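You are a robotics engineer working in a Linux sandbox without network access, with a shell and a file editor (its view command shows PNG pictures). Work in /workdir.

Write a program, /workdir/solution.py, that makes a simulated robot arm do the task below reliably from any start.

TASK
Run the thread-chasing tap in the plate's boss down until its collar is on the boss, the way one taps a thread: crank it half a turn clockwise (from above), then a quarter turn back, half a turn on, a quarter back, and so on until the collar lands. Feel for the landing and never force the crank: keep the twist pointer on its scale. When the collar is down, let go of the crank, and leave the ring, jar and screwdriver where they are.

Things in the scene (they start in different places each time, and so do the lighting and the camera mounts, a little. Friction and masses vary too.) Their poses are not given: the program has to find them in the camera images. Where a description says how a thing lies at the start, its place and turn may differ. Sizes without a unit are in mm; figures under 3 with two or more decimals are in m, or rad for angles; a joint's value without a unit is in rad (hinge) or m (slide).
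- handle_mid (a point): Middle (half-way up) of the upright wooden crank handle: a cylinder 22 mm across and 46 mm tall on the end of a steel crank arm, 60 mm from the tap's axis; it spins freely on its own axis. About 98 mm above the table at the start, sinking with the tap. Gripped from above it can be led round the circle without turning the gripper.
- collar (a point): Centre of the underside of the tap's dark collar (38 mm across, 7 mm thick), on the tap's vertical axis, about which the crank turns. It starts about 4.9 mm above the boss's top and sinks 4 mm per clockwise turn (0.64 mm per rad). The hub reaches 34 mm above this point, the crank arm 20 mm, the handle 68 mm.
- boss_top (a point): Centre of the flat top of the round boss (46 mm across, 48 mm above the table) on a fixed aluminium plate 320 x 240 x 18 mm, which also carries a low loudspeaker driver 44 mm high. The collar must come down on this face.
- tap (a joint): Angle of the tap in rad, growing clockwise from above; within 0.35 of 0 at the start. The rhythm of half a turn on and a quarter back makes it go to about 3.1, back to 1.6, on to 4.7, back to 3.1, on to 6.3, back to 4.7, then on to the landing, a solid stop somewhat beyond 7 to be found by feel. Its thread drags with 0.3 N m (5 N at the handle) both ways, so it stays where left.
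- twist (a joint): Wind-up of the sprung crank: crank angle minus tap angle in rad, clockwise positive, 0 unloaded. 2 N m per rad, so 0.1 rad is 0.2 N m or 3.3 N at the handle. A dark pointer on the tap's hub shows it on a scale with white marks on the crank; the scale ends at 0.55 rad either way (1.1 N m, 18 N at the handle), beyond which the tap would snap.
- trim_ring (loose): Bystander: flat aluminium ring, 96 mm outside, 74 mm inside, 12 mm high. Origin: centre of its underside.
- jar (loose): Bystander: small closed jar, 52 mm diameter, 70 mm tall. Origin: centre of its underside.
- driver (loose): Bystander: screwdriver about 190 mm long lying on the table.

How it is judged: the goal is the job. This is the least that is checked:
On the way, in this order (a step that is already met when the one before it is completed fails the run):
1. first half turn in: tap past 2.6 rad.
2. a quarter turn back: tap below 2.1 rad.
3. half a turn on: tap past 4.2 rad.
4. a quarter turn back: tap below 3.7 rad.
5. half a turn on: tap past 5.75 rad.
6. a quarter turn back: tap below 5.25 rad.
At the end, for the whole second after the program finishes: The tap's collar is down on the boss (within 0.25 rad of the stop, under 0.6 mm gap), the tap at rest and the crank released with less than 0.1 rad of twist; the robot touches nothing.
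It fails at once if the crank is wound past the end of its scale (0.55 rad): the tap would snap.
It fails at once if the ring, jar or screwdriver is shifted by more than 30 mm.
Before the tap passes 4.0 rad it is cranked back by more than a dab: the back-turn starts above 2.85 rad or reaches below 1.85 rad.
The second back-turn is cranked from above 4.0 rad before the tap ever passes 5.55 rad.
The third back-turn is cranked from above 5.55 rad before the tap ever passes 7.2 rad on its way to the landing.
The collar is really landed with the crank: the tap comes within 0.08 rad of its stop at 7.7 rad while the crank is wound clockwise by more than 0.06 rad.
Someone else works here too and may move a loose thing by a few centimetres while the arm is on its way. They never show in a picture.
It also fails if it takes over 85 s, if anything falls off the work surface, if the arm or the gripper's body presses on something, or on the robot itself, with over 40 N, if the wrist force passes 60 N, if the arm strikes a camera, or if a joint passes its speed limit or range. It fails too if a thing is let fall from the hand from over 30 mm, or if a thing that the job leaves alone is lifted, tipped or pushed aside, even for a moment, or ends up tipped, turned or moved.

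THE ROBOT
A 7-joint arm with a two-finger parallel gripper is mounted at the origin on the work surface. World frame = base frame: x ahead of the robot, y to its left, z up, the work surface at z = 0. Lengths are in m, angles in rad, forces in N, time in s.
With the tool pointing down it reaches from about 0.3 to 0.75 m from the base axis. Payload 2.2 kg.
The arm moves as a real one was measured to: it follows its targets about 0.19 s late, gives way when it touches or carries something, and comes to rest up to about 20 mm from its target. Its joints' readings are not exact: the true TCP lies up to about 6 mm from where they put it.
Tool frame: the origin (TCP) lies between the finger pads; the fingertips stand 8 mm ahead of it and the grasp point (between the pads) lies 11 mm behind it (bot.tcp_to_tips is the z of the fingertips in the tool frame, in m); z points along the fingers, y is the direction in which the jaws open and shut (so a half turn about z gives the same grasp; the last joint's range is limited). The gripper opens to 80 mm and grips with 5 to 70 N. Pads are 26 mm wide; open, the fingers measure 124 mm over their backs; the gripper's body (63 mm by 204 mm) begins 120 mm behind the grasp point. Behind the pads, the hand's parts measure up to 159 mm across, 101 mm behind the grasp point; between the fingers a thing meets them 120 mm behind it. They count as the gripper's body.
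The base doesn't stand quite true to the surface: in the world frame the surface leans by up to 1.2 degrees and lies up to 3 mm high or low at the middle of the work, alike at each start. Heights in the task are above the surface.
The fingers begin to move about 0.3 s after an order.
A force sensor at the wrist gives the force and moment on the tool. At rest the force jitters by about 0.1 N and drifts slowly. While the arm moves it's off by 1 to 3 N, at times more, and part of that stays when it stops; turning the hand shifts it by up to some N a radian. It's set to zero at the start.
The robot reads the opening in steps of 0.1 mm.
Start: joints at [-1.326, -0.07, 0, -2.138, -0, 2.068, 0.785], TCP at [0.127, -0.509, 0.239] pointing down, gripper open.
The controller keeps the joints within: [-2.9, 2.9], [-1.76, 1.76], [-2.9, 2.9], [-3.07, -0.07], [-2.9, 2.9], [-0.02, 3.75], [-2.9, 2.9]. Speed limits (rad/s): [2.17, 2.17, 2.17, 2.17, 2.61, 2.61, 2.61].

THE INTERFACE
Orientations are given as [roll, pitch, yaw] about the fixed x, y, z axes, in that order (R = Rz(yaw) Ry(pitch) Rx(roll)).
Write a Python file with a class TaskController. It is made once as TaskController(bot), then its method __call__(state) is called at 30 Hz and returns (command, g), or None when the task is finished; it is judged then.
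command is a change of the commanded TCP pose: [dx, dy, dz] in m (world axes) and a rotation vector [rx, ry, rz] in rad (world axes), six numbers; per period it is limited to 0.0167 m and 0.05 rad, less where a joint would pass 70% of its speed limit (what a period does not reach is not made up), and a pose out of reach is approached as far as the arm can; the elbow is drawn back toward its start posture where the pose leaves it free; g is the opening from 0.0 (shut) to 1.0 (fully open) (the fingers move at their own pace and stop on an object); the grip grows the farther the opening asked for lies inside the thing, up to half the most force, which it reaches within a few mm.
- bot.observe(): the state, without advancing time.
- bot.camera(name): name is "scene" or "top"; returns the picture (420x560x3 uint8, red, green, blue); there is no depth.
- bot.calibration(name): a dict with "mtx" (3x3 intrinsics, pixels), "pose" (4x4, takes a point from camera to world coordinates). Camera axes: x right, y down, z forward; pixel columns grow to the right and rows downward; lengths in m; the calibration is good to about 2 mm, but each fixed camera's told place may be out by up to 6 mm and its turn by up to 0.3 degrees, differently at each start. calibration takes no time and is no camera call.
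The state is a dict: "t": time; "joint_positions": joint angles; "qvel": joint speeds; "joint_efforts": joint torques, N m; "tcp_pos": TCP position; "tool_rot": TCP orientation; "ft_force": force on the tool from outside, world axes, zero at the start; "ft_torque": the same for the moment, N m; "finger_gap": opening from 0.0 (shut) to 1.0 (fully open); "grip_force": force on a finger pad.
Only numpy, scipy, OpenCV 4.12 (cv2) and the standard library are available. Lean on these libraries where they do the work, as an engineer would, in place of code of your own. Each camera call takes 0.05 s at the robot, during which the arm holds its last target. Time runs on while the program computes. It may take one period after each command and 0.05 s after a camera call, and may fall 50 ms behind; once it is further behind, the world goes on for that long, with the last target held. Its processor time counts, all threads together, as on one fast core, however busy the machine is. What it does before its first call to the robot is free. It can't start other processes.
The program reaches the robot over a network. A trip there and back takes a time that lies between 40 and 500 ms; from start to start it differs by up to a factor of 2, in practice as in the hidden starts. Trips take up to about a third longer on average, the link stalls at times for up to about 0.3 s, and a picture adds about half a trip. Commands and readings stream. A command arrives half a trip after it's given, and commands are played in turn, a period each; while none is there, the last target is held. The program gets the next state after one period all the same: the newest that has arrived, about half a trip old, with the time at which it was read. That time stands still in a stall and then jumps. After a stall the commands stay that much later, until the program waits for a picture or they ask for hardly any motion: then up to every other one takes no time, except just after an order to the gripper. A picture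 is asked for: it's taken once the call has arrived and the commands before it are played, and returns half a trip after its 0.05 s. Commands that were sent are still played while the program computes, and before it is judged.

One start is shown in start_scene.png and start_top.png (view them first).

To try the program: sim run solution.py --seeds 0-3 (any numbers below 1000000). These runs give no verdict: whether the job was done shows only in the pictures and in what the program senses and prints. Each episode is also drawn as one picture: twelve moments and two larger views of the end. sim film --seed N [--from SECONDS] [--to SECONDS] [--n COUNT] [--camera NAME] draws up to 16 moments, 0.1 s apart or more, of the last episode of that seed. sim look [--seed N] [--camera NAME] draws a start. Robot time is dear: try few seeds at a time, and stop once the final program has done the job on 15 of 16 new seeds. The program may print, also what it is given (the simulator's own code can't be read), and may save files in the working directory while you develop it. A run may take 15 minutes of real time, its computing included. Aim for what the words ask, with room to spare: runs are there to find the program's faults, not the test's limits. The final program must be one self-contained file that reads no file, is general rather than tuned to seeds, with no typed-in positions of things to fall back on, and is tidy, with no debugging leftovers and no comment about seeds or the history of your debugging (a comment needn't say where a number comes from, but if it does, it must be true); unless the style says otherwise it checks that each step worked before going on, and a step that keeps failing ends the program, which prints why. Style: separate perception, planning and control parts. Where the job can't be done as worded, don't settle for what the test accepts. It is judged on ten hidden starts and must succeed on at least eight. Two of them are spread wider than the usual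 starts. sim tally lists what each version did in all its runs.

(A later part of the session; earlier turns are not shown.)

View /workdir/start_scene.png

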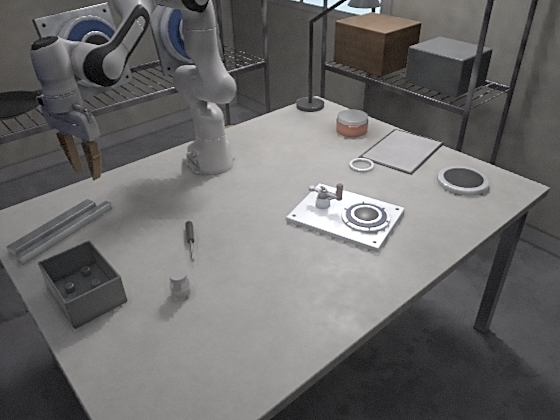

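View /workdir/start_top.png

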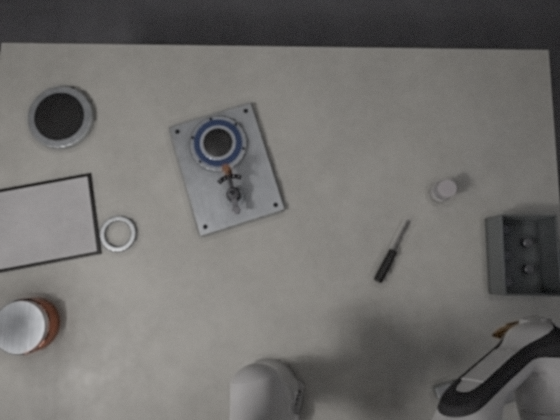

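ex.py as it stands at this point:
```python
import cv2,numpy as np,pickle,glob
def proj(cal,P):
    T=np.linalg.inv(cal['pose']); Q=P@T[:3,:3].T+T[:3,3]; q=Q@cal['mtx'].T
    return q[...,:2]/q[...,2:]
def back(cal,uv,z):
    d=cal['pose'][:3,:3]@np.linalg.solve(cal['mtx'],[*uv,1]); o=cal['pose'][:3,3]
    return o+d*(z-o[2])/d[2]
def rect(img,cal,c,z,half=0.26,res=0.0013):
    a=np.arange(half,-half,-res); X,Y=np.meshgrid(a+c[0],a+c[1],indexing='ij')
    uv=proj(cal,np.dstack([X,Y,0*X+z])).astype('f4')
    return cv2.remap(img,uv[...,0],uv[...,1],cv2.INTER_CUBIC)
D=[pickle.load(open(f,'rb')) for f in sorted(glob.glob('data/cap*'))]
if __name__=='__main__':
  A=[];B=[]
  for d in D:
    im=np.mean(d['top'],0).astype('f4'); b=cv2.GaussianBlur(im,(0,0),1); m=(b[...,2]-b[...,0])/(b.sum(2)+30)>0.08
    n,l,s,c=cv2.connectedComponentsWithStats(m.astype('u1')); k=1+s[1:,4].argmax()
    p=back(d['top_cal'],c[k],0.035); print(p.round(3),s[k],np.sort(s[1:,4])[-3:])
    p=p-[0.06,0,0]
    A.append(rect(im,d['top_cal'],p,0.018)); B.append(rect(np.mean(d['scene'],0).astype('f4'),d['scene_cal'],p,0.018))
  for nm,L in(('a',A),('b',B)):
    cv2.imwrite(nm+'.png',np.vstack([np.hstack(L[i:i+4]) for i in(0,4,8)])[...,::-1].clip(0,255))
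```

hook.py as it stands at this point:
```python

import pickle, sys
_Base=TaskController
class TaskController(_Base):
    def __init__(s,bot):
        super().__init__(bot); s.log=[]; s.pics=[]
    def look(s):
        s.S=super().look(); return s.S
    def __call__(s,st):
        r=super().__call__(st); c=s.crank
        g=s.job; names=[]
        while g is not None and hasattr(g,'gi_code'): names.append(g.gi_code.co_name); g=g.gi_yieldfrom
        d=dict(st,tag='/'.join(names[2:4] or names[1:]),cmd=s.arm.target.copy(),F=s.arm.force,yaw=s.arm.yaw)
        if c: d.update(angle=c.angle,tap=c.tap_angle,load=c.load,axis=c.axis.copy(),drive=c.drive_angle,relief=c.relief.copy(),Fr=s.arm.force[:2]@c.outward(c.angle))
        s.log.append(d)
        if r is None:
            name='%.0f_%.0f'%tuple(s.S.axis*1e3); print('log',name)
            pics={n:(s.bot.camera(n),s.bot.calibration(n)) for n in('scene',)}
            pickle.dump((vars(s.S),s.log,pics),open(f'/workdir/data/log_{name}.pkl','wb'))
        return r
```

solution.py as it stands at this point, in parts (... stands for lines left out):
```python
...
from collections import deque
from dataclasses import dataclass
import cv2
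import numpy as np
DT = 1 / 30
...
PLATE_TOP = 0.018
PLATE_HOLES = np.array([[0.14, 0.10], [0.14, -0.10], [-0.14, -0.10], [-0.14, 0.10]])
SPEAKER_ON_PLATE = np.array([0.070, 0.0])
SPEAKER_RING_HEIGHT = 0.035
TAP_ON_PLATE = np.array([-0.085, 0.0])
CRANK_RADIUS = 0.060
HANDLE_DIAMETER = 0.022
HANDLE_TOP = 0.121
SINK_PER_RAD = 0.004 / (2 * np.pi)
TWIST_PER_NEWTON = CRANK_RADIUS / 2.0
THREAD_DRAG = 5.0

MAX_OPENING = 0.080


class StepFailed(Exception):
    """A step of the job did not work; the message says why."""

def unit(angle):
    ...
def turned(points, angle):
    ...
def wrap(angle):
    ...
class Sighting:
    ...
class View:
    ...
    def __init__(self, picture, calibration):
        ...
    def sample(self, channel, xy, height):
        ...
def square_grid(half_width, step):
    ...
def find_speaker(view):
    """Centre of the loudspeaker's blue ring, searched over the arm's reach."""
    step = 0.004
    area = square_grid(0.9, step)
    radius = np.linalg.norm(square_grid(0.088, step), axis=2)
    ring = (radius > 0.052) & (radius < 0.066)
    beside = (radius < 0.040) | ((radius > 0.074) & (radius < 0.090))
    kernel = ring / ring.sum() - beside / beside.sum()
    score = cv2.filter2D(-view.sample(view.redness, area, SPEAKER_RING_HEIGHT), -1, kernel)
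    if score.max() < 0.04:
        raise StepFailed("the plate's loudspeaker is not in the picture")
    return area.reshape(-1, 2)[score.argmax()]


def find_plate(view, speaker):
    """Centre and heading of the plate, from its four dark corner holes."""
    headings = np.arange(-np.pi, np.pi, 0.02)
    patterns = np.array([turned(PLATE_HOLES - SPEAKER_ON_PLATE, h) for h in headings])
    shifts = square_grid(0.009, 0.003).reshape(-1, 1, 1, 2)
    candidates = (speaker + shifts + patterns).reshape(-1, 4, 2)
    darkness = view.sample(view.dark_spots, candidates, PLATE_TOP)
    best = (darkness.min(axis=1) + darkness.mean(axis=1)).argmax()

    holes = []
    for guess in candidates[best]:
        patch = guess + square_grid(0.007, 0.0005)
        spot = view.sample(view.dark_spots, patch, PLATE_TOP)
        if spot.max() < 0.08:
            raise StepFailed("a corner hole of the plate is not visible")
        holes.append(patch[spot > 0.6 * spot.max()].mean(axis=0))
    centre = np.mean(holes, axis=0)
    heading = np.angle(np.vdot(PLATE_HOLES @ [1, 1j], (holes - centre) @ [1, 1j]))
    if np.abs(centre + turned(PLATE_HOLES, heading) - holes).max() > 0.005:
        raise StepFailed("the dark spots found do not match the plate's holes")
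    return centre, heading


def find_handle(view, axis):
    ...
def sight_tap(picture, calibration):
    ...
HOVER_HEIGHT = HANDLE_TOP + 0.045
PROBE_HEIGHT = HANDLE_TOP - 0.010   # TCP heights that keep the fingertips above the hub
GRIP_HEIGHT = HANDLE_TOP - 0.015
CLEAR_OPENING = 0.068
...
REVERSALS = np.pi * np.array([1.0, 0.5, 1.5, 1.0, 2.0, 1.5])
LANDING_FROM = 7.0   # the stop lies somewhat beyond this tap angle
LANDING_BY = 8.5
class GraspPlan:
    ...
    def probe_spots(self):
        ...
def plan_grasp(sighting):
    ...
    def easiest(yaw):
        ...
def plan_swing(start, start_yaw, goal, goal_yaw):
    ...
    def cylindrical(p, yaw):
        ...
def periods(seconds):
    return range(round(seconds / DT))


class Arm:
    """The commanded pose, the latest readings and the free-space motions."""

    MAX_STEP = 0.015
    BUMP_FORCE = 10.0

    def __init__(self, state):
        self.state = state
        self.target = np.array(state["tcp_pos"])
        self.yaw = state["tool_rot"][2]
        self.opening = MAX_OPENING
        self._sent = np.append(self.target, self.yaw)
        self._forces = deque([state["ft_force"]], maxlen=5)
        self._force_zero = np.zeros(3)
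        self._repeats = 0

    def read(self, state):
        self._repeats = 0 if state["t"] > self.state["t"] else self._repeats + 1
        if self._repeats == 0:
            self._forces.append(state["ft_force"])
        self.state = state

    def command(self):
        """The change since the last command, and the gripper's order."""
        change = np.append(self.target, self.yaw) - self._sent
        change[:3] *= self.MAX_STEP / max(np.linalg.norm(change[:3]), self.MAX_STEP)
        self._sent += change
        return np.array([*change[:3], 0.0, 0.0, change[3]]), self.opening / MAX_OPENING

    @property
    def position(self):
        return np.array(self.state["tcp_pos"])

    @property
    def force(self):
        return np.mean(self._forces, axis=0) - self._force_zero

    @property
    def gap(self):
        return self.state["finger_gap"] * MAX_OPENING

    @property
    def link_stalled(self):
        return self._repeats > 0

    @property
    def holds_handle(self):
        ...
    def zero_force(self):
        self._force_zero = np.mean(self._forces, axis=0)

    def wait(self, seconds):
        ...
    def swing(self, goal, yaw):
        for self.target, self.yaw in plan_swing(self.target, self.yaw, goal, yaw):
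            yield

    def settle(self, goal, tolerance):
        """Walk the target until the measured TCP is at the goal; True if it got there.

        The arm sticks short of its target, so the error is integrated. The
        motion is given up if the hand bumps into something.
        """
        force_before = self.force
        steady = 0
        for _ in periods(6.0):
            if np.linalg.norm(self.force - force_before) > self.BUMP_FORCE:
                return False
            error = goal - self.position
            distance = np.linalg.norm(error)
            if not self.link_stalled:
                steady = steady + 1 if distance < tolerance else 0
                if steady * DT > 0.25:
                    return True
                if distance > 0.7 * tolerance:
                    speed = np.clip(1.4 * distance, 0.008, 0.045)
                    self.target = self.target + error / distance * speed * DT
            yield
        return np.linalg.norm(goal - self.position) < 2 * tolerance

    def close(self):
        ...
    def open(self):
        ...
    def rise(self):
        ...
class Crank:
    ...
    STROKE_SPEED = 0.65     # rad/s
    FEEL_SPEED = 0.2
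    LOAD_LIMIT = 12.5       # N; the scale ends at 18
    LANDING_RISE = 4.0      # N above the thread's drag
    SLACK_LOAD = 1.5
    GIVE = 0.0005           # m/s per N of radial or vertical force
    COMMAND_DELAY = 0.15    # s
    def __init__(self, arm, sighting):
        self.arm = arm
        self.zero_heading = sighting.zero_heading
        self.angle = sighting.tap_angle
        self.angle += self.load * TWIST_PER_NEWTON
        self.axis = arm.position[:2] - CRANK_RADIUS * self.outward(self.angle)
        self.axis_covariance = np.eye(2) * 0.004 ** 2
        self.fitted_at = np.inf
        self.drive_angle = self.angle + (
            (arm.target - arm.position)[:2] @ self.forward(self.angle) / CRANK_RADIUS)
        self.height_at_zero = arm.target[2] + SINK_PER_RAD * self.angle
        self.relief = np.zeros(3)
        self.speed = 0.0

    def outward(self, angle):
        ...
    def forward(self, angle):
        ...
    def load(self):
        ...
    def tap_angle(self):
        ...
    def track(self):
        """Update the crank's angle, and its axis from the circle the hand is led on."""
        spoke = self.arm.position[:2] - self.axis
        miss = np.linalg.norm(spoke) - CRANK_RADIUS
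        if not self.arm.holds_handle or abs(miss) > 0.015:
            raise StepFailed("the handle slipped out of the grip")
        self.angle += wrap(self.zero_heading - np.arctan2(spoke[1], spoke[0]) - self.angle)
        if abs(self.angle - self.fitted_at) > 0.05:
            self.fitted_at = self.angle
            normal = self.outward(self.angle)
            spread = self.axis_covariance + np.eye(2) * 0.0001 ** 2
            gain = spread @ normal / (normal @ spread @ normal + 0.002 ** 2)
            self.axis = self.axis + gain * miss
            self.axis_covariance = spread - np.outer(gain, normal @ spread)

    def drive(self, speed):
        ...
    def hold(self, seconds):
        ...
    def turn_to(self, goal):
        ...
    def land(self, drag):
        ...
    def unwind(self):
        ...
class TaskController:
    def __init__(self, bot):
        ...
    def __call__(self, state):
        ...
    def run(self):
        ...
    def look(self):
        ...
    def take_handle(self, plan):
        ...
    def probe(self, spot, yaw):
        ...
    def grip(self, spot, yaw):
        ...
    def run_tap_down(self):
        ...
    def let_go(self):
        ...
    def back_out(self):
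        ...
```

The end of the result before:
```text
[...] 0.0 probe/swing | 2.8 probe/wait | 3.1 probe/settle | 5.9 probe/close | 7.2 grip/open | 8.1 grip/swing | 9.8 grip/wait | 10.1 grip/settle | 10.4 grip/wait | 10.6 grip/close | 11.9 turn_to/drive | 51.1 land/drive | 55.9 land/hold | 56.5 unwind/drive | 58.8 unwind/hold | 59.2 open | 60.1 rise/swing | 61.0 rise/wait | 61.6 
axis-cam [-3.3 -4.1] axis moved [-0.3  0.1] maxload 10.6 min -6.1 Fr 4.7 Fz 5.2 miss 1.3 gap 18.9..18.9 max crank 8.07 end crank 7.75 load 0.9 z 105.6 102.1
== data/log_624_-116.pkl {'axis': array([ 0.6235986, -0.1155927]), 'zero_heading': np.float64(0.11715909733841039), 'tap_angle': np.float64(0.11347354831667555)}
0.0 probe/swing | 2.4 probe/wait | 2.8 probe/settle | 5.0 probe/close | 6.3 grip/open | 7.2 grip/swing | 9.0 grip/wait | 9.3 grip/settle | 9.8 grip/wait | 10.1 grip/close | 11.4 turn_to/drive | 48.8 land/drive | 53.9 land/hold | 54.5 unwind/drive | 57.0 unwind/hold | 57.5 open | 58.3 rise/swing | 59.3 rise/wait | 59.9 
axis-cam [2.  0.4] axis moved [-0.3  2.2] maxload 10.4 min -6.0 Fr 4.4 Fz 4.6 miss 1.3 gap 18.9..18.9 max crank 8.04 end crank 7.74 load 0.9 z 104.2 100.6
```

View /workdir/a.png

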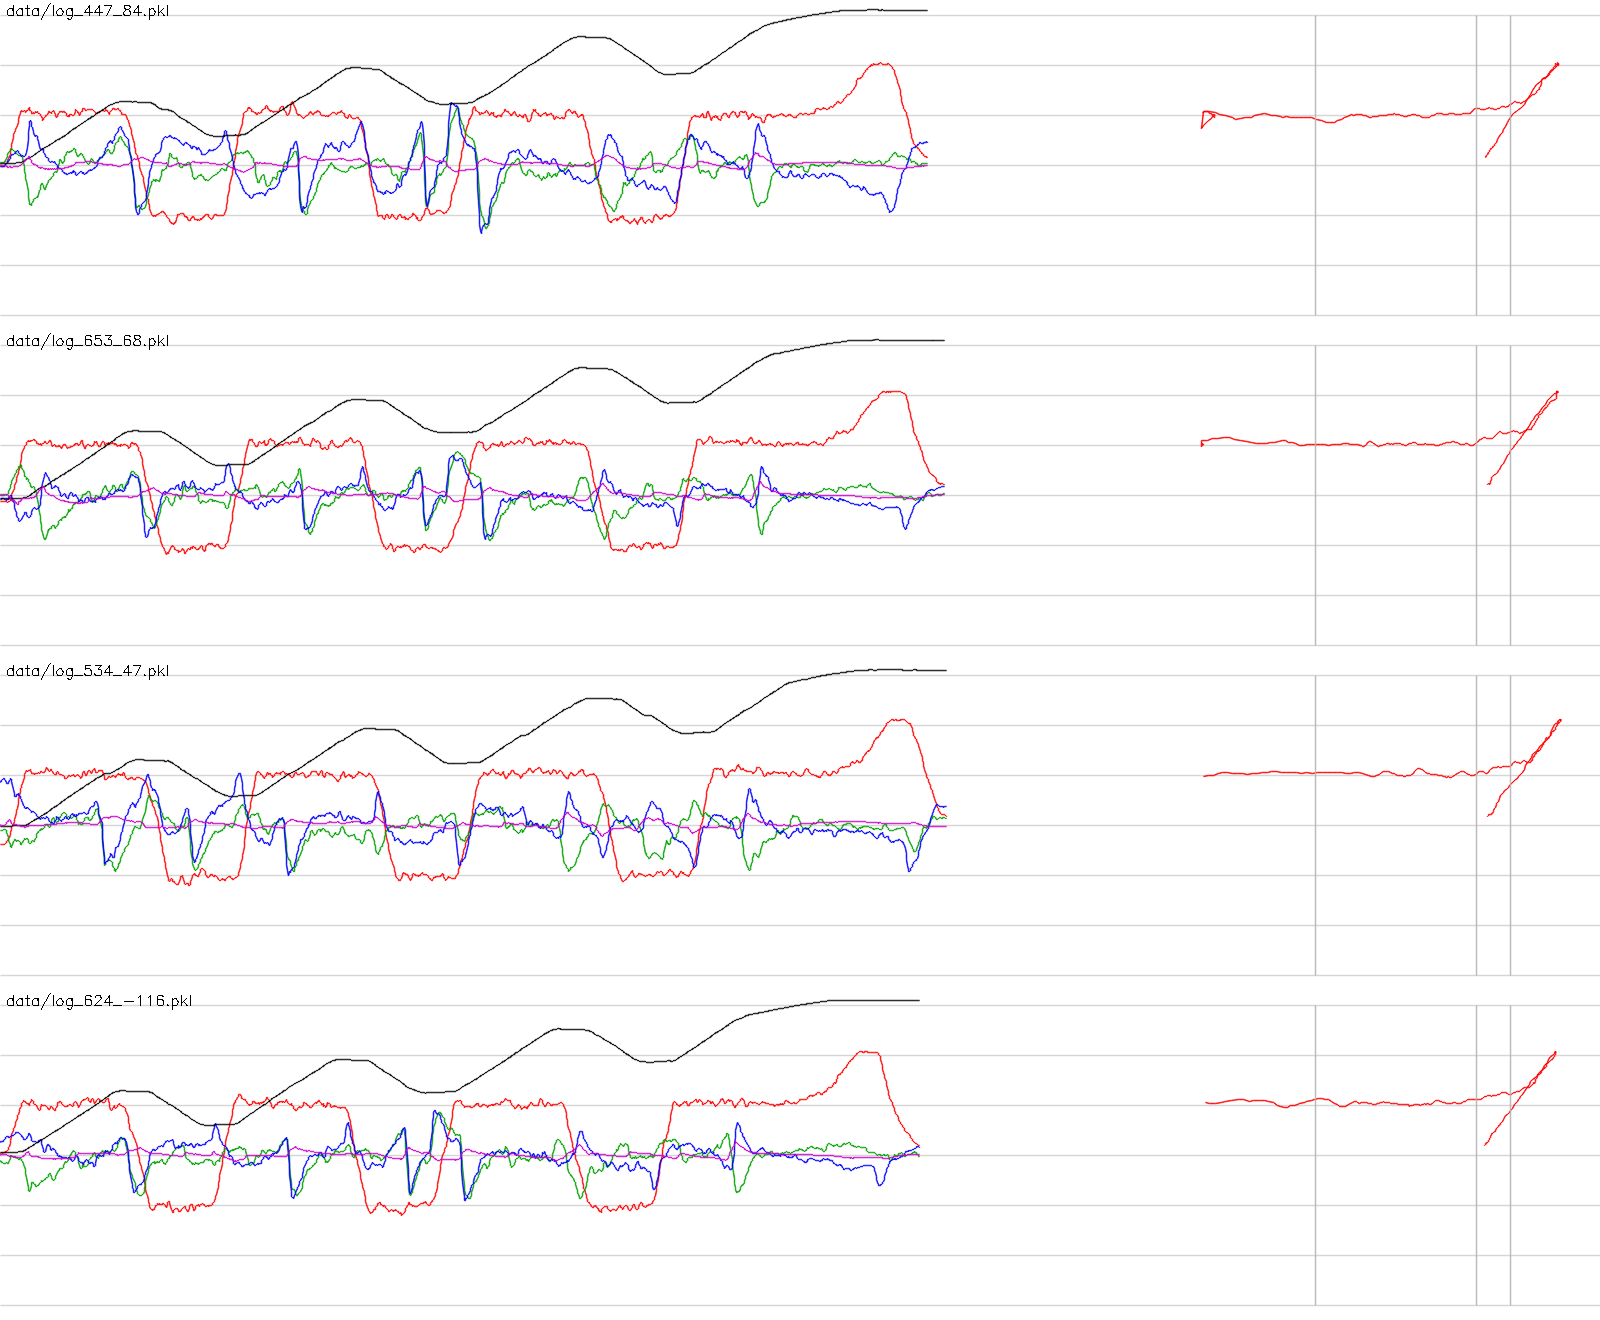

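```bash
cd /workdir; cat > an2.py <<'E'
import pickle,sys,numpy as np
S,L,_=pickle.load(open(f'data/log_{sys.argv[1]}.pkl','rb'))
th=S['zero_heading']-S['tap_angle']; h=S['axis']+.06*np.array([np.cos(th),np.sin(th)])
R=np.array([[np.cos(th),-np.sin(th),0],[np.sin(th),np.cos(th),0],[0,0,1]])
f=lambda v:' '.join(f'{x:6.1f}' for x in v)
for l in L[::8]:
    if float(sys.argv[2])<l['t']<float(sys.argv[3]): print(f"{l['t']:5.1f} {l['tag']:13s}",f((l['tcp_pos']-[*h,0])@R*1e3),'|',f((l['cmd']-[*h,0])@R*1e3),'|',f(l['F']@R),'|%.1f %.1f'%(l['finger_gap']*80,l['grip_force']))
E
python3 an2.py 447_84 3 19; echo; python3 an2.py 447_84 64 70; echo;  python3 an2.py 489_114 5 13.5
```

```text
  3.1 probe/swing    -17.8  -76.6  175.8 |   -0.2   -2.0  166.2 |   -0.1   -0.1   -0.3 |68.0 0.0
  3.3 probe/wait      -7.7  -24.3  171.5 |   -0.0   -0.0  166.0 |    0.9    0.9   -0.4 |68.0 0.0
  3.6 probe/settle    -4.8   -0.4  169.3 |    0.9    0.6  165.3 |    0.1    0.9   -0.3 |68.0 0.0
  3.9 probe/settle    -4.9   -0.4  169.0 |    2.5    0.4  161.5 |    0.7   -0.1   -0.1 |68.0 0.0
  4.1 probe/settle    -4.4   -0.3  167.9 |    3.5    0.6  149.5 |    0.3    0.3   -0.1 |68.0 0.0
  4.4 probe/settle    -2.8    0.8  164.8 |    4.3    0.5  137.5 |    0.4    0.3    0.1 |68.0 0.0
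  4.7 probe/settle    -0.8    2.2  152.6 |    4.7    0.1  125.5 |    0.4    0.3    0.5 |68.0 0.0
  4.9 probe/settle     0.2    2.3  139.8 |    4.8   -0.7  113.8 |    0.7    0.4    0.3 |68.0 0.0
  5.2 probe/settle     0.7    1.9  128.2 |    4.6   -1.5  105.5 |    0.1    0.1   -0.1 |68.0 0.0
  5.5 probe/settle     0.9    1.1  116.4 |    4.3   -2.0  101.5 |   -0.1   -0.1   -0.2 |68.0 0.0
  5.7 probe/settle     0.8    0.3  107.5 |    3.9   -2.3  101.8 |    0.0   -0.1   -0.3 |68.0 0.0
  6.0 probe/settle     0.7   -0.2  103.4 |    3.6   -2.3  104.2 |    0.3   -0.1    0.1 |68.0 0.0
  6.3 probe/settle     0.5   -0.7  102.8 |    3.3   -2.1  107.2 |    0.2   -0.3    0.1 |68.0 0.0
  6.5 probe/settle     0.4   -1.0  102.7 |    3.2   -1.8  110.3 |    0.4   -0.2    0.1 |68.0 0.0
  6.8 probe/settle     0.4   -1.1  102.5 |    3.0   -1.4  113.4 |    0.3   -0.3   -0.0 |68.0 0.0
  7.1 probe/settle     0.8   -1.2  103.6 |    2.8   -0.9  116.4 |    0.5    0.0   -0.2 |68.0 0.0
  7.3 probe/settle     2.2   -1.4  106.8 |    2.2   -0.4  118.6 |    0.3   -0.0   -0.4 |68.0 0.0
  7.6 probe/settle     3.4   -1.6  109.5 |    0.7    0.3  119.9 |    0.4    0.1    0.5 |68.0 0.0
  7.9 probe/settle     4.3   -1.6  111.7 |   -1.2    1.1  120.0 |    0.3    0.3    0.3 |68.0 0.0
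  8.1 probe/settle     5.0   -1.3  113.2 |   -3.1    1.7  119.4 |    0.1    0.0    0.2 |68.0 0.0
  8.4 probe/settle     5.3   -1.1  113.9 |   -5.1    2.2  118.4 |    0.3   -0.2   -0.1 |68.0 0.0
  8.7 probe/settle     3.5   -0.7  113.2 |   -6.9    2.5  117.3 |    0.2    0.1    0.1 |68.0 0.0
  8.9 probe/settle     0.7   -0.4  112.4 |   -8.1    2.8  116.3 |    0.7    0.5   -0.1 |68.0 0.0
  9.2 probe/close     -1.9   -0.1  111.6 |   -8.1    2.8  116.3 |    0.5   -0.3   -0.1 |68.0 0.0
  9.5 probe/close     -3.7    0.2  110.8 |   -8.1    2.8  116.3 |    0.3    0.3   -0.1 |68.0 0.0
  9.7 probe/close     -3.9    0.1  110.9 |   -8.1    2.8  116.3 |    0.2    0.5   -0.1 |62.5 0.0
 10.0 probe/close     -3.9    0.0  110.8 |   -8.1    2.8  116.3 |    0.3    0.4   -0.0 |37.6 0.0
 10.3 probe/close      0.4    0.7  112.3 |   -8.1    2.8  116.3 |    7.0    0.1   -4.9 |18.6 35.0
 10.5 probe/close      0.4    0.5  112.3 |   -8.1    2.8  116.3 |    7.0   -0.1   -5.1 |18.6 35.0
 10.8 grip/open        0.4    0.5  112.3 |   -8.1    2.8  116.3 |    6.9   -0.3   -4.9 |18.6 35.0
 11.1 grip/open        0.4    0.5  112.3 |   -8.1    2.8  116.3 |    7.0   -0.3   -4.9 |18.6 35.0
 11.3 grip/open        0.1    0.3  112.1 |   -8.1    2.8  116.3 |    4.8   -0.1   -3.4 |27.0 0.1
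 11.6 grip/open       -2.1   -0.6  110.5 |   -8.1    2.8  116.3 |    0.4   -0.1   -0.3 |52.2 0.0
 11.9 grip/swing      -2.1   -0.5  110.5 |   -8.1    2.8  116.2 |    0.4   -0.2   -0.2 |67.8 0.0
 12.1 grip/swing      -2.1   -0.5  110.5 |   -8.1    2.8  115.6 |    0.3   -0.3   -0.1 |68.0 0.0
 12.4 grip/swing      -1.9    1.0  110.5 |   -8.1    2.8  114.6 |    0.4   -0.1    0.3 |68.0 0.0
 12.7 grip/swing      -2.1    1.4  110.3 |   -8.1    2.8  113.6 |    0.4   -0.2   -0.3 |68.0 0.0
 12.9 grip/swing      -2.5    1.5  110.0 |   -8.1    2.8  112.6 |    1.7   -1.0   -0.0 |68.0 0.0
 13.2 grip/swing      -2.9    1.5  109.7 |   -8.1    2.8  112.0 |    1.8   -0.6   -0.5 |68.0 0.0
 13.5 grip/wait       -3.3    1.6  109.4 |   -8.1    2.8  111.8 |    1.8   -0.2   -0.0 |68.0 0.0
 13.7 grip/wait       -3.5    1.6  109.2 |   -8.1    2.8  111.8 |    2.6    0.0   -0.1 |68.0 0.0
 14.0 grip/settle     -3.6    1.6  109.1 |   -6.5    2.4  110.5 |    2.7    0.1   -0.1 |68.0 0.0
 14.3 grip/settle     -3.6    1.6  109.2 |   -4.9    1.9  109.2 |    2.7    0.1   -0.2 |68.0 0.0
 14.5 grip/settle     -3.6    1.6  109.2 |   -3.2    1.4  107.9 |    2.8    0.0   -0.2 |68.0 0.0
 14.8 grip/settle     -3.6    1.6  109.1 |   -1.8    1.0  106.8 |    2.8    0.0   -0.2 |68.0 0.0
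 15.1 grip/settle     -3.6    1.6  109.1 |   -0.1    0.6  105.5 |    2.8    0.0   -0.3 |68.0 0.0
 15.3 grip/settle     -3.9    1.3  108.6 |    1.6    0.2  104.3 |    2.8    0.2   -0.2 |68.0 0.0
 15.6 grip/settle     -4.7    0.8  107.0 |    3.5   -0.1  103.6 |    2.7    0.2   -0.0 |68.0 0.0
 15.9 grip/settle     -5.4    0.5  105.5 |    5.7   -0.1  103.5 |    2.7   -0.2   -0.1 |68.0 0.0
 16.1 grip/settle     -5.0    0.4  104.7 |    7.8   -0.1  103.9 |    2.7   -0.1   -0.3 |68.0 0.0
 16.4 grip/settle     -2.6    0.3  104.6 |    9.8   -0.0  104.6 |    2.4   -0.1   -0.2 |68.0 0.0
 16.7 grip/settle      0.0    0.3  104.8 |   10.5    0.0  105.0 |    2.5    0.1   -0.1 |68.0 0.0
 16.9 grip/close       2.6    0.2  105.3 |   10.5    0.0  105.0 |    0.0   -0.0    0.0 |68.0 0.0
 17.2 grip/close       3.9    0.2  105.5 |   10.5    0.0  105.0 |    0.1    0.1    0.1 |68.0 0.0
 17.5 grip/close       3.9    0.1  105.5 |   10.5    0.0  105.0 |    0.1    0.0   -0.1 |57.2 0.0
 17.6 grip/close       3.9    0.1  105.5 |   10.5    0.0  105.0 |    0.0   -0.0   -0.1 |44.1 0.0
 18.0 grip/close       3.8   -0.2  105.5 |   10.5    0.0  105.0 |   -0.0   -0.2   -0.2 |18.9 35.0
 18.3 turn_to/drive    3.8   -0.2  105.5 |    3.8   -0.2  104.9 |    0.2   -0.1   -0.1 |18.9 35.0
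 18.5 turn_to/drive    3.8   -0.6  105.5 |    3.4   -8.1  104.9 |    0.4   -0.1   -0.0 |18.9 35.0
 18.8 turn_to/drive    3.4   -4.3  105.5 |    1.7  -18.3  104.9 |    1.7    1.3    0.9 |18.9 35.0

 64.1 unwind/drive   -46.9  -59.2  101.7 |  -49.1  -60.8   98.1 |    1.8    0.2    1.9 |18.9 35.0
 64.4 unwind/hold    -45.8  -59.1  101.6 |  -48.1  -60.6   98.4 |    1.1   -0.0    2.2 |18.9 35.0
 64.7 open           -45.2  -59.0  101.6 |  -48.1  -60.6   98.6 |    0.8   -0.0    2.3 |18.9 35.0
 64.9 open           -45.2  -59.0  101.6 |  -48.1  -60.6   98.6 |    0.8   -0.1    2.1 |18.9 35.0
 65.2 open           -45.8  -58.8  100.9 |  -48.1  -60.6   98.6 |    0.2   -0.0    1.0 |27.3 0.0
 65.5 open           -47.3  -58.4   97.9 |  -48.1  -60.6   98.6 |    0.1   -0.0   -0.5 |53.4 0.0
 65.7 rise/swing     -47.4  -58.4   97.8 |  -48.1  -60.6  106.1 |    0.2   -0.1   -0.1 |67.9 0.0
 66.0 rise/swing     -47.1  -58.5   98.9 |  -48.1  -60.6  133.7 |    0.1   -0.2   -0.1 |68.0 0.0
 66.3 rise/swing     -44.0  -59.2  115.8 |  -48.1  -60.6  163.9 |    0.3   -0.7   -0.8 |68.0 0.0
 66.5 rise/swing     -42.6  -59.4  150.8 |  -48.1  -60.6  176.9 |    0.1   -0.3    0.3 |68.0 0.0
 66.8 rise/wait      -43.2  -59.1  170.9 |  -48.1  -60.6  176.9 |    0.2    0.1    0.5 |68.0 0.0
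 67.1 rise/wait      -43.5  -59.0  172.3 |  -48.1  -60.6  176.9 |    0.2   -0.6   -0.1 |68.0 0.0

  5.2 probe/settle     1.5   -0.1  142.6 |    6.7   -3.9  127.6 |    1.2    0.2    0.2 |68.0 0.0
  5.5 probe/settle     3.7   -1.0  131.4 |    5.7   -3.7  118.1 |    0.7    0.0   -0.1 |68.0 0.0
  5.7 probe/settle     3.7   -1.3  121.0 |    4.2   -3.2  112.7 |    1.0    0.5   -0.2 |68.0 0.0
  6.0 probe/settle     2.3   -1.2  114.8 |    3.1   -2.7  110.4 |    0.8    0.5   -0.2 |68.0 0.0
  6.3 probe/settle     1.0   -1.2  112.4 |    2.2   -2.0  108.9 |    1.1    0.5   -0.0 |68.0 0.0
  6.5 probe/close     -0.1   -1.1  110.6 |    2.2   -2.0  108.9 |    1.1    0.4   -0.1 |68.0 0.0
  6.8 probe/close     -0.4   -1.4  110.2 |    2.2   -2.0  108.9 |    1.2    0.1   -0.0 |67.6 0.0
  7.1 probe/close     -0.7   -1.8  110.0 |    2.2   -2.0  108.9 |    1.5    0.1    0.0 |45.0 0.0
  7.3 probe/close     -1.4   -2.1  109.6 |    2.2   -2.0  108.9 |    0.5    0.2    0.8 |17.8 34.0
  7.6 probe/close     -1.5   -2.5  109.6 |    2.2   -2.0  108.9 |   -0.1    0.7    3.6 |17.8 35.0
  7.9 grip/open       -1.5   -2.7  109.5 |    2.2   -2.0  108.9 |    0.1    0.7    4.2 |17.8 35.0
  8.1 grip/open       -1.5   -2.8  109.5 |    2.2   -2.0  108.9 |    0.2    0.6    4.1 |18.4 23.5
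  8.4 grip/open       -1.6   -2.9  109.4 |    2.2   -2.0  108.9 |    1.0    0.1    0.4 |41.6 0.0
  8.7 grip/swing      -1.5   -2.8  109.4 |    2.2   -2.0  108.9 |    1.0    0.2    0.3 |66.3 0.0
  8.9 grip/swing      -1.4   -2.7  109.3 |    2.2   -2.0  108.6 |    0.9    0.2    0.3 |68.0 0.0
  9.2 grip/swing      -0.9   -2.0  109.3 |    2.2   -2.0  108.0 |    1.1    0.1    0.2 |68.0 0.0
  9.5 grip/swing      -0.6   -2.2  109.4 |    2.2   -2.0  107.3 |    1.2    0.5   -0.1 |68.0 0.0
  9.7 grip/swing      -0.0   -1.9  109.4 |    2.2   -2.0  106.5 |    1.7    0.3    0.5 |68.0 0.0
 10.0 grip/swing       0.5   -1.5  109.1 |    2.2   -2.0  105.9 |    1.9    1.1   -0.3 |68.0 0.0
 10.3 grip/swing       0.9   -1.1  108.5 |    2.2   -2.0  105.6 |    1.9    1.2    0.9 |68.0 0.0
 10.5 grip/wait        1.1   -0.9  108.1 |    2.2   -2.0  105.6 |    2.0    1.6    0.2 |68.0 0.0
 10.8 grip/settle      1.1   -0.9  108.1 |    1.4   -2.5  105.0 |    1.8    1.9   -0.1 |68.0 0.0
 11.1 grip/settle      1.0   -0.8  107.7 |   -0.1   -3.5  103.8 |    1.9    1.7    0.1 |68.0 0.0
 11.3 grip/settle     -0.8   -2.3  106.5 |   -1.0   -4.2  103.2 |    1.9    2.0    0.1 |68.0 0.0
 11.6 grip/close      -2.5   -4.0  105.7 |   -1.0   -4.2  103.2 |    0.0    0.0    0.0 |68.0 0.0
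 11.9 grip/close      -2.5   -4.0  105.6 |   -1.0   -4.2  103.2 |    0.1    0.2   -0.1 |68.0 0.0
 12.1 grip/close      -2.6   -4.2  105.5 |   -1.0   -4.2  103.2 |   -0.0   -0.1   -0.0 |58.0 0.0
 12.4 grip/close      -2.7   -5.3  105.6 |   -1.0   -4.2  103.2 |    0.1   -0.6   -0.1 |31.8 0.9
 12.7 grip/close      -3.0  -10.0  105.5 |   -1.0   -4.2  103.2 |    0.7   -1.8    0.0 |18.9 35.0
 12.9 turn_to/drive   -2.9   -9.7  105.4 |   -3.0   -4.5  103.2 |    0.0   -1.5    0.3 |18.9 35.0
 13.2 turn_to/drive   -3.0  -10.1  105.4 |   -2.7  -12.4  103.3 |    0.4   -1.4    1.0 |18.9 35.0
 13.5 turn_to/drive   -3.4  -12.6  105.6 |   -3.3  -22.8  103.3 |    2.0   -0.6    0.2 |18.9 35.0
```

```bash
cd /workdir; python3 - <<'E'
s=open('solution.py').read()
def rep(a,b):
    global s
    assert s.count(a)==1,a
    s=s.replace(a,b)
rep('''    if score.max() < 0.04:
        raise StepFailed("the plate's l''','''    if score.max() < 0.02:
        raise StepFailed("the plate's l''')
rep('from its four dark corner holes."""','from its dark corner holes (one may be hidden)."""')
rep('''    darkness = view.sample(view.dark_spots, candidates, PLATE_TOP)
    best = (darkness.min(axis=1) + darkness.mean(axis=1)).argmax()

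    holes = []
    for guess in candidates[best]:
''','''    darkness = np.sort(view.sample(view.dark_spots, candidates, PLATE_TOP), axis=1)
    best = (darkness[:, 1] + darkness.mean(axis=1)).argmax()

    pattern, holes = [], []
    for on_plate, guess in zip(PLATE_HOLES, candidates[best]):
''')
rep('''        if spot.max() < 0.08:
            raise StepFailed("a corner hole of the plate is not visible")
        holes.append(patch[spot > 0.6 * spot.max()].mean(axis=0))
    centre = np.mean(holes, axis=0)
    heading = np.angle(np.vdot(PLATE_HOLES @ [1, 1j], (holes - centre) @ [1, 1j]))
    if np.abs(centre + turned(PLATE_HOLES, heading) - holes).max() > 0.005:
''','''        if spot.max() > 0.1:
            pattern.append(on_plate)
            holes.append(patch[spot > 0.6 * spot.max()].mean(axis=0))
    if len(holes) < 3:
        raise StepFailed("the plate's corner holes are not visible")

    pattern, holes = np.array(pattern), np.array(holes)
    heading = np.angle(np.vdot(pattern @ [1, 1j], (holes - holes.mean(axis=0)) @ [1, 1j]))
    centres = holes - turned(pattern, heading)
    centre = centres.mean(axis=0)
    if np.abs(centres - centre).max() > 0.005:
''')
rep('''    BUMP_FORCE = 10.0
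''','''    BUMP_FORCE = 10.0
    RESPONSE_TIME = 0.35    # from a command to the reading that shows it
''')
rep('''        self._forces = deque([state["ft_force"]], maxlen=5)
        self._force_zero = np.zeros(3)
        self._repeats = 0

    def read(self, state):
        self._repeats = 0 if state["t"] > self.state["t"] else self._repeats + 1
        if self._repeats == 0:
            self._forces.append(state["ft_force"])
        self.state = state
''','''        self._recent = deque([state], maxlen=5)
        self._force_zero = np.zeros(3)
        self.link_stalled = False

    def read(self, state):
        self.link_stalled = state["t"] <= self.state["t"]
        if not self.link_stalled:
            self._recent.append(state)
        self.state = state
''')
rep('''    @property
    def force(self):
        return np.mean(self._forces, axis=0) - self._force_zero
''','''    @property
    def velocity(self):
        old = self._recent[0]
        return (self.position - old["tcp_pos"]) / max(self.state["t"] - old["t"], DT)

    @property
    def force(self):
        return np.mean([state["ft_force"] for state in self._recent], axis=0) - self._force_zero
''')
rep('''    @property
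    def link_stalled(self):
        return self._repeats > 0

''','')
rep("self._force_zero = np.mean(self._forces, axis=0)","self._force_zero = self._force_zero + self.force")
rep('''        for self.target, self.yaw in plan_swing(self.target, self.yaw, goal, yaw):
            yield
''','''        for pose in plan_swing(self.target, self.yaw, goal, yaw):
            self.target, self.yaw = pose
            yield
''')
rep('''        The arm sticks short of its target, so the error is integrated. The
        motion is given up if the hand bumps into something.
''','''        The arm sticks short of its target, so the error is integrated, less the
        motion still to come. It gives up if the hand bumps into something.
''')
rep("error = goal - self.position\n","error = goal - self.position - self.velocity * self.RESPONSE_TIME\n")
rep("speed = np.clip(1.4 * distance, 0.008, 0.045)","speed = np.clip(1.8 * distance, 0.008, 0.045)")
rep('''        self.angle = sighting.tap_angle
        self.angle += self.load * TWIST_PER_NEWTON
''','''        self.angle = sighting.tap_angle
        self.angle += self.load * TWIST_PER_NEWTON   # closing the jaws winds the crank a little
''')
rep("self.fitted_at = np.inf","self.fitted_at = self.angle")
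rep("THREAD_DRAG = 5.0\n","")
open('solution.py','w').write(s)
E
cat > t2.py <<'E'
from ex import D,proj
from solution import *
rng=np.random.default_rng(0)
def occl(im,d,S,k):
    p=S.axis+turned(PLATE_HOLES[k]-TAP_ON_PLATE,S.zero_heading); uv=proj(d['top_cal'],np.r_[p,.018]); im=im.copy(); cv2.circle(im,tuple(int(x) for x in uv.round()),9,(160,160,160),-1); return im
tests={'dark':lambda i,d,S:i*.45+rng.normal(0,3,i.shape),'bright':lambda i,d,S:i*1.6,'warm':lambda i,d,S:i*[1.12,1,.85],'cool':lambda i,d,S:i*[.85,1,1.12],'blur':lambda i,d,S:cv2.GaussianBlur(i,(0,0),1.1),'hole0':lambda i,d,S:occl(i,d,S,0),'hole2':lambda i,d,S:occl(i,d,S,2)}
for n,f in tests.items():
    o=[]
    for d in D:
        S=sight_tap(d['top'][0],d['top_cal'])
        try: T=sight_tap(np.clip(f(d['top'][1],d,S),0,255).astype('u1'),d['top_cal']); o.append('%.1f/%.2f'%(np.linalg.norm(T.axis-S.axis)*1e3,abs(T.tap_angle-S.tap_angle)))
        except StepFailed as e: o.append(str(e))
    print(n,*o)
E
python3 t2.py
cat solution.py hook.py | sed 's/s.S=super().look(); return s.S/s.S=super().look(); s.S.axis=s.S.axis+0.019*unit(s.S.zero_heading-s.S.tap_angle+np.pi\/2); return s.S/' > inject.py; sim run inject.py --seeds 3; N=$(ls -t data/log_* | head -1 | sed 's/.*log_//;s/.pkl//'); python3 an.py $N; python3 an2.py $N 2 30
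```

```text
dark 0.1/0.01 0.1/0.00 0.1/0.02 0.0/0.01 0.1/0.01 0.2/0.00 0.1/0.02 0.1/0.01 0.2/0.00 0.1/0.01 0.1/0.01 0.0/0.00
bright 0.2/0.00 0.1/0.00 0.0/0.00 0.0/0.00 0.1/0.00 0.2/0.00 0.0/0.00 0.0/0.00 0.2/0.00 0.0/0.00 0.1/0.00 0.0/0.00
warm 0.1/0.00 0.1/0.00 0.0/0.00 0.0/0.00 0.1/0.00 0.2/0.00 0.0/0.00 0.0/0.01 0.2/0.00 0.0/0.00 0.1/0.00 0.0/0.00
cool 0.2/0.00 0.1/0.00 0.0/0.00 0.0/0.00 0.1/0.00 0.2/0.00 0.0/0.01 0.0/0.00 0.2/0.00 0.0/0.00 0.1/0.00 0.1/0.00
blur 0.1/0.00 0.1/0.00 0.1/0.00 0.1/0.00 0.1/0.00 0.1/0.00 0.1/0.00 0.0/0.00 0.3/0.00 0.1/0.00 0.1/0.00 0.1/0.00
hole0 0.3/0.00 0.2/0.00 0.2/0.00 0.1/0.00 0.4/0.00 0.2/0.00 0.3/0.01 0.2/0.00 0.5/0.00 0.2/0.00 0.2/0.00 0.1/0.00
hole2 0.3/0.00 0.4/0.00 0.3/0.00 0.2/0.00 0.3/0.01 0.2/0.00 0.3/0.00 0.3/0.00 0.1/0.00 0.3/0.00 0.2/0.00 0.2/0.00
seed 3: ran (82.87 s, 0.09 s of it while the program computed)
  peaks (forces smoothed over 0.04 s; joint_speed as a share of its limit): {'wrist_N': 10.28, 'joint_speed': 0.5}
  printed:
    Reversing at 3.10 rad.
    Reversing at 1.62 rad.
    Reversing at 4.68 rad.
    Reversing at 3.19 rad.
    Reversing at 6.24 rad.
    Reversing at 4.76 rad.
    Landing felt at 7.75 rad: 9.7 N against 5.2 N of drag.
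    Done: the collar is down and the crank is released.
    log 624_-97
seed 3 drawn, picture: /workdir/pics/film_20_3.png
1 run
== data/log_624_-97.pkl {'axis': array([ 0.62352857, -0.09659283]), 'zero_heading': np.float64(0.11715909733841041), 'tap_angle': np.float64(0.113473548316676)}
0.0 probe/swing | 2.5 probe/wait | 2.8 probe/settle | 6.3 probe/close | 7.8 open | 8.9 rise/swing | 9.7 rise/wait | 10.3 probe/swing | 10.8 probe/wait | 11.1 probe/settle | 14.0 probe/close | 15.5 open | 16.5 rise/swing | 17.3 rise/wait | 17.9 probe/swing | 18.4 probe/wait | 18.8 probe/settle | 21.2 probe/close | 22.5 grip/open | 23.4 grip/swing | 25.1 grip/wait | 25.4 grip/settle | 31.4 grip/wait | 31.6 grip/close | 33.0 turn_to/drive | 70.4 land/drive | 75.4 land/hold | 76.0 unwind/drive | 78.4 unwind/hold | 78.8 open | 79.7 rise/swing | 80.7 rise/wait | 81.3 
axis-cam [ -0.  -18.6] axis moved [-0.   2.1] maxload 9.8 min -6.3 Fr 4.3 Fz 4.4 miss 1.3 gap 18.9..18.9 max crank 8.04 end crank 7.75 load 0.7 z 106.0 102.1
  2.2 probe/swing    -42.8  -79.0  172.4 |   -6.7  -18.1  167.6 |    0.1    0.5    0.1 |68.0 0.0
  2.5 probe/wait     -11.3  -11.6  164.4 |    0.0    0.0  166.0 |    0.1    0.6    0.4 |68.0 0.0
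  2.8 probe/wait      -2.1    4.2  162.3 |    0.0    0.0  166.0 |    0.4    0.5   -1.0 |68.0 0.0
  3.0 probe/settle    -1.8   -2.8  162.5 |    0.2    3.7  167.7 |   -0.1   -0.5   -0.7 |68.0 0.0
  3.3 probe/settle    -0.8   -0.3  162.9 |    0.4    4.6  168.7 |    0.0   -0.6   -0.5 |68.0 0.0
  3.6 probe/settle     0.3    2.5  163.5 |   -0.3    1.2  169.5 |   -0.2   -0.1   -0.3 |68.0 0.0
  3.9 probe/settle     0.1   -1.7  163.6 |   -0.3    3.2  170.2 |    0.0   -0.2   -0.3 |68.0 0.0
  4.1 probe/settle     0.6   -0.2  163.7 |   -0.4    3.9  170.8 |   -0.1   -0.3   -0.3 |68.0 0.0
  4.4 probe/settle     1.0    1.8  163.7 |   -0.8    2.8  158.8 |   -0.1   -0.2   -0.3 |68.0 0.0
  4.6 probe/settle    -0.2    0.0  160.0 |   -0.6    3.2  146.8 |   -0.3    0.0    0.0 |68.0 0.0
  4.9 probe/settle    -3.3    0.6  148.0 |    1.8    3.0  135.4 |   -0.1    0.1   -0.8 |68.0 0.0
  5.2 probe/settle    -3.4    1.2  136.9 |    4.2    1.9  128.0 |    0.4   -0.6   -0.5 |68.0 0.0
  5.4 probe/settle    -2.3    0.2  128.0 |    4.7    2.1  124.3 |    0.3   -0.4   -0.3 |68.0 0.0
  5.7 probe/settle    -1.7    0.2  124.3 |    5.2    2.3  120.2 |    0.3   -0.2   -0.3 |68.0 0.0
  6.0 probe/settle    -0.9    0.7  120.9 |    5.4    1.6  116.5 |   -0.1   -0.0   -0.4 |68.0 0.0
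  6.2 probe/settle    -0.5   -0.0  116.8 |    5.4    1.6  115.7 |   -0.1   -0.2   -0.2 |68.0 0.0
  6.5 probe/close     -0.4   -0.2  115.4 |    5.4    1.6  115.7 |    0.1   -0.1   -0.2 |68.0 0.0
  6.8 probe/close     -0.3   -0.1  115.4 |    5.4    1.6  115.7 |    0.1   -0.0   -0.0 |61.8 0.0
  7.0 probe/close     -0.3   -0.1  115.3 |    5.4    1.6  115.7 |   -0.0   -0.0    0.0 |36.7 0.0
  7.3 probe/close      0.2    0.2  115.4 |    5.4    1.6  115.7 |    0.3   -0.0   -0.2 |9.4 0.6
  7.6 probe/close      0.6    2.0  115.4 |    5.4    1.6  115.7 |   -0.1    0.3   -0.7 |0.4 0.3
  7.8 open             0.5    1.8  115.3 |    5.4    1.6  115.7 |   -0.0    0.3   -0.4 |0.4 0.3
  8.1 open             0.5    1.8  115.3 |    5.4    1.6  115.7 |   -0.0    0.3   -0.3 |0.4 0.3
  8.4 open             0.5    1.5  115.3 |    5.4    1.6  115.7 |   -0.1    0.1   -0.4 |9.6 0.1
  8.7 open             0.2   -0.3  115.2 |    5.4    1.6  115.7 |    0.1   -0.3   -0.7 |36.7 0.0
  8.9 rise/swing       0.2   -0.2  115.2 |    5.4    1.6  116.0 |   -0.1   -0.1   -0.7 |62.4 0.0
  9.2 rise/swing       0.2   -0.1  115.2 |    5.4    1.6  135.9 |    0.0    0.0   -0.7 |68.0 0.0
  9.4 rise/swing       2.9   -0.5  118.7 |    5.4    1.6  166.8 |   -0.7   -0.1   -1.1 |68.0 0.0
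  9.7 rise/wait        9.1   -1.7  147.6 |    5.4    1.6  176.5 |   -0.0   -0.7   -0.3 |68.0 0.0
 10.0 rise/wait        8.9   -1.4  170.8 |    5.4    1.6  176.5 |    0.2   -0.6    0.6 |68.0 0.0
 10.2 rise/wait        8.5   -1.5  171.4 |    5.4    1.6  176.5 |    0.1   -0.2   -0.4 |68.0 0.0
 10.5 probe/swing      8.4   -1.4  171.3 |    2.7    8.3  171.2 |   -0.1   -0.3   -0.5 |68.0 0.0
 10.8 probe/swing      7.7    4.1  169.6 |    0.0   15.0  166.0 |   -0.0   -0.4   -0.8 |68.0 0.0
 11.0 probe/wait       3.3   12.2  163.3 |    0.0   15.0  166.0 |   -0.1   -0.2   -0.6 |68.0 0.0
 11.3 probe/settle     2.8   12.1  162.7 |   -0.8   15.9  167.9 |   -0.0   -0.3   -0.6 |68.0 0.0
 11.6 probe/settle     2.8   12.3  162.7 |   -2.1   17.5  169.5 |   -0.2   -0.3   -0.6 |68.0 0.0
 11.8 probe/settle     3.0   13.9  162.8 |   -2.9   17.5  159.2 |   -0.2   -0.3   -0.7 |68.0 0.0
 12.1 probe/settle    -1.5   14.6  157.0 |   -1.8   17.3  147.4 |    0.1   -0.2   -0.4 |68.0 0.0
 12.4 probe/settle    -4.4   14.7  148.0 |    1.5   17.4  135.8 |   -0.2   -0.2   -0.1 |68.0 0.0
 12.7 probe/settle    -3.0   15.0  137.6 |    2.9   17.3  126.8 |    0.1   -0.2   -0.4 |68.0 0.0
 12.9 probe/settle    -1.5   15.0  127.1 |    2.8   17.2  124.1 |    0.0   -0.1   -0.7 |68.0 0.0
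 13.2 probe/settle    -1.1   14.8  124.2 |    3.0   17.5  120.1 |   -0.0   -0.2   -0.7 |68.0 0.0
 13.4 probe/settle    -0.6   15.1  122.4 |    3.2   17.4  114.9 |   -0.1   -0.3   -0.2 |68.0 0.0
 13.7 probe/settle    -0.4   15.1  116.3 |    3.3   17.2  114.5 |    0.0   -0.3   -0.7 |68.0 0.0
 14.0 probe/settle    -0.4   14.9  114.1 |    3.4   17.4  115.0 |   -0.1   -0.3   -0.4 |68.0 0.0
 14.2 probe/close     -0.4   15.1  114.1 |    3.4   17.4  115.0 |   -0.2    0.0   -0.3 |68.0 0.0
 14.5 probe/close     -0.4   15.1  114.1 |    3.4   17.4  115.0 |   -0.1   -0.1   -0.4 |58.0 0.0
 14.8 probe/close     -0.4   15.1  114.1 |    3.4   17.4  115.0 |   -0.2   -0.0   -0.4 |31.8 0.0
 15.0 probe/close     -0.4   15.1  114.1 |    3.4   17.4  115.0 |   -0.3   -0.1   -0.4 |6.1 0.0
 15.3 probe/close     -0.4   15.1  114.1 |    3.4   17.4  115.0 |   -0.3   -0.1   -0.4 |0.4 0.0
 15.6 open            -0.4   15.1  114.1 |    3.4   17.4  115.0 |   -0.2   -0.1   -0.5 |0.4 0.0
 15.8 open            -0.4   15.1  114.1 |    3.4   17.4  115.0 |   -0.2   -0.1   -0.4 |0.4 0.0
 16.1 open            -0.4   15.1  114.1 |    3.4   17.4  115.0 |   -0.2   -0.1   -0.4 |21.8 0.0
 16.4 open            -0.4   15.1  114.1 |    3.4   17.4  115.0 |   -0.1   -0.1   -0.4 |49.2 0.0
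 16.6 rise/swing      -0.4   15.1  114.1 |    3.4   17.4  121.4 |   -0.2   -0.1   -0.4 |67.6 0.0
 16.9 rise/swing      -0.1   15.0  114.8 |    3.4   17.4  150.0 |   -0.3    0.1   -0.6 |68.0 0.0
 17.2 rise/swing       6.8   14.0  135.8 |    3.4   17.4  174.6 |    0.5    0.4   -1.0 |68.0 0.0
 17.4 rise/wait        7.0   13.9  166.4 |    3.4   17.4  176.9 |   -0.0   -0.6   -0.5 |68.0 0.0
 17.7 rise/wait        6.6   14.1  171.6 |    3.4   17.4  176.9 |    0.2   -0.2   -0.3 |68.0 0.0
 18.0 probe/swing      6.4   14.1  171.6 |    3.2   14.6  176.0 |    0.3   -0.1   -0.4 |68.0 0.0
 18.2 probe/swing      6.2   12.2  171.6 |    0.9   -7.8  168.4 |    0.6   -0.2   -0.3 |68.0 0.0
 18.5 probe/wait       3.0   -6.1  169.1 |   -0.0  -15.0  166.0 |    0.2    0.2    0.3 |68.0 0.0
 18.8 probe/settle    -0.2  -18.9  164.4 |    0.4  -13.3  166.7 |   -0.2   -0.5   -0.8 |68.0 0.0
 19.0 probe/settle    -0.2  -18.7  164.3 |    0.5  -12.3  167.3 |    0.1   -0.0   -0.4 |68.0 0.0
 19.3 probe/settle    -0.0  -17.8  164.3 |    0.5  -12.0  156.8 |   -0.1   -0.3   -0.3 |68.0 0.0
 19.6 probe/settle    -1.3  -17.5  159.4 |    0.9  -11.4  144.9 |    0.3   -0.4   -0.1 |68.0 0.0
 19.9 probe/settle    -3.3  -16.5  146.6 |    3.6  -11.1  133.9 |    0.5   -0.6   -0.1 |68.0 0.0
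 20.1 probe/settle    -1.5  -16.0  135.3 |    3.8  -10.9  127.5 |   -0.3   -0.2   -0.5 |68.0 0.0
 20.4 probe/settle    -0.4  -15.9  127.9 |    3.3  -10.6  123.3 |   -0.4   -0.3   -0.7 |68.0 0.0
 20.6 probe/settle    -0.5  -15.6  124.3 |    3.4  -10.3  118.6 |    0.1   -0.3   -0.3 |68.0 0.0
 20.9 probe/settle    -0.6  -15.3  120.0 |    3.9  -10.4  115.9 |    0.0   -0.3   -0.3 |68.0 0.0
 21.2 probe/close     -0.3  -15.2  116.6 |    3.9  -10.4  115.6 |   -0.1   -0.2   -0.4 |68.0 0.0
 21.4 probe/close     -0.3  -15.2  116.0 |    3.9  -10.4  115.6 |   -0.1   -0.4   -0.2 |68.0 0.0
 21.7 probe/close     -0.3  -15.2  116.0 |    3.9  -10.4  115.6 |   -0.0   -0.4   -0.1 |55.6 0.0
 22.0 probe/close     -0.3  -15.2  116.0 |    3.9  -10.4  115.6 |    0.0   -0.4   -0.1 |30.0 0.0
 22.2 probe/close      0.2  -15.1  116.0 |    3.9  -10.4  115.6 |    0.1   -0.5   -0.3 |18.3 35.0
 22.5 grip/open        0.2  -15.1  116.0 |    3.9  -10.4  115.6 |   -0.0   -0.4   -0.1 |18.3 35.0
 22.8 grip/open        0.2  -15.1  116.0 |    3.9  -10.4  115.6 |    0.0   -0.4   -0.1 |18.3 35.0
 23.1 grip/open        0.2  -15.1  116.0 |    3.9  -10.4  115.6 |    0.1   -0.4   -0.1 |30.8 0.0
 23.3 grip/open        0.2  -15.1  116.0 |    3.9  -10.4  115.6 |    0.1   -0.3   -0.3 |57.0 0.0
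 23.6 grip/swing       0.2  -15.1  116.0 |    3.9  -10.4  115.2 |    0.2   -0.3   -0.3 |67.9 0.0
 23.9 grip/swing       0.5  -13.0  115.9 |    3.9  -10.4  113.8 |   -0.1    0.0   -0.3 |68.0 0.0
 24.1 grip/swing       1.0   -9.0  114.8 |    3.9  -10.4  111.6 |    0.4    0.4   -0.5 |68.0 0.0
 24.4 grip/swing       1.3   -9.9  112.7 |    3.9  -10.4  109.3 |    0.2    0.3   -0.6 |68.0 0.0
 24.6 grip/swing       1.7  -10.1  110.4 |    3.9  -10.4  107.3 |   -0.1    0.0    0.4 |68.0 0.0
 24.9 grip/swing       2.2  -10.1  108.5 |    3.9  -10.4  105.9 |   -0.2   -0.0   -0.2 |68.0 0.0
 25.2 grip/wait        2.6   -9.9  107.2 |    3.9  -10.4  105.6 |    0.0    0.3   -0.2 |68.0 0.0
 25.4 grip/settle      2.8   -9.9  106.9 |    3.8  -10.7  105.6 |   -0.4   -0.2   -0.2 |68.0 0.0
 25.7 grip/settle      2.9  -10.2  106.8 |    2.4  -13.1  105.1 |   -0.5   -0.1   -0.3 |68.0 0.0
 26.0 grip/settle      2.0  -14.5  105.5 |    1.7  -12.2  105.8 |   -0.4   -0.3   -0.4 |68.0 0.0
 26.2 grip/settle      1.9  -14.7  104.7 |    1.0  -11.2  107.1 |   -0.6    0.1   -0.6 |68.0 0.0
 26.5 grip/settle      2.2  -12.5  104.2 |   -0.2  -13.7  108.2 |   -0.3    0.1   -0.5 |68.0 0.0
 26.8 grip/settle      1.7  -15.4  103.8 |   -1.0  -12.9  109.6 |   -0.4   -0.1   -0.5 |68.0 0.0
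 27.0 grip/settle      1.7  -15.6  103.7 |   -1.7  -11.8  111.1 |   -0.4   -0.4   -0.4 |68.0 0.0
 27.3 grip/settle      2.5  -13.5  105.3 |   -3.1  -13.7  111.0 |   -0.7   -0.1   -0.6 |68.0 0.0
 27.6 grip/settle      1.9  -15.7  106.0 |   -4.2  -12.9  110.3 |   -0.7   -0.1   -0.9 |68.0 0.0
 27.9 grip/settle      0.3  -15.7  105.0 |   -3.3  -11.8  111.4 |   -0.6   -0.7   -0.5 |68.0 0.0
 28.1 grip/settle      0.7  -13.7  105.7 |   -3.5  -13.8  111.6 |   -0.5   -0.4   -0.6 |68.0 0.0
 28.4 grip/settle      0.5  -15.7  106.3 |   -3.8  -13.2  110.9 |   -0.4   -0.3   -0.4 |68.0 0.0
 28.6 grip/settle      0.3  -16.1  106.1 |   -3.7  -11.9  110.8 |   -0.4   -0.1   -0.6 |68.0 0.0
 28.9 grip/settle      0.5  -13.9  105.9 |   -3.9  -13.7  111.0 |   -0.4    0.2   -0.6 |68.0 0.0
 29.2 grip/settle      0.1  -15.6  105.8 |   -3.8  -13.2  111.1 |   -0.4    0.1   -0.4 |68.0 0.0
 29.4 grip/settle      0.0  -16.0  105.8 |   -3.6  -11.9  111.2 |   -0.6   -0.0   -0.2 |68.0 0.0
 29.7 grip/settle      0.4  -14.0  105.9 |   -3.9  -13.7  111.2 |   -0.3    0.3   -0.4 |68.0 0.0
 30.0 grip/settle      0.1  -15.6  105.9 |   -3.9  -13.2  111.2 |   -0.1   -0.1   -0.1 |68.0 0.0
```

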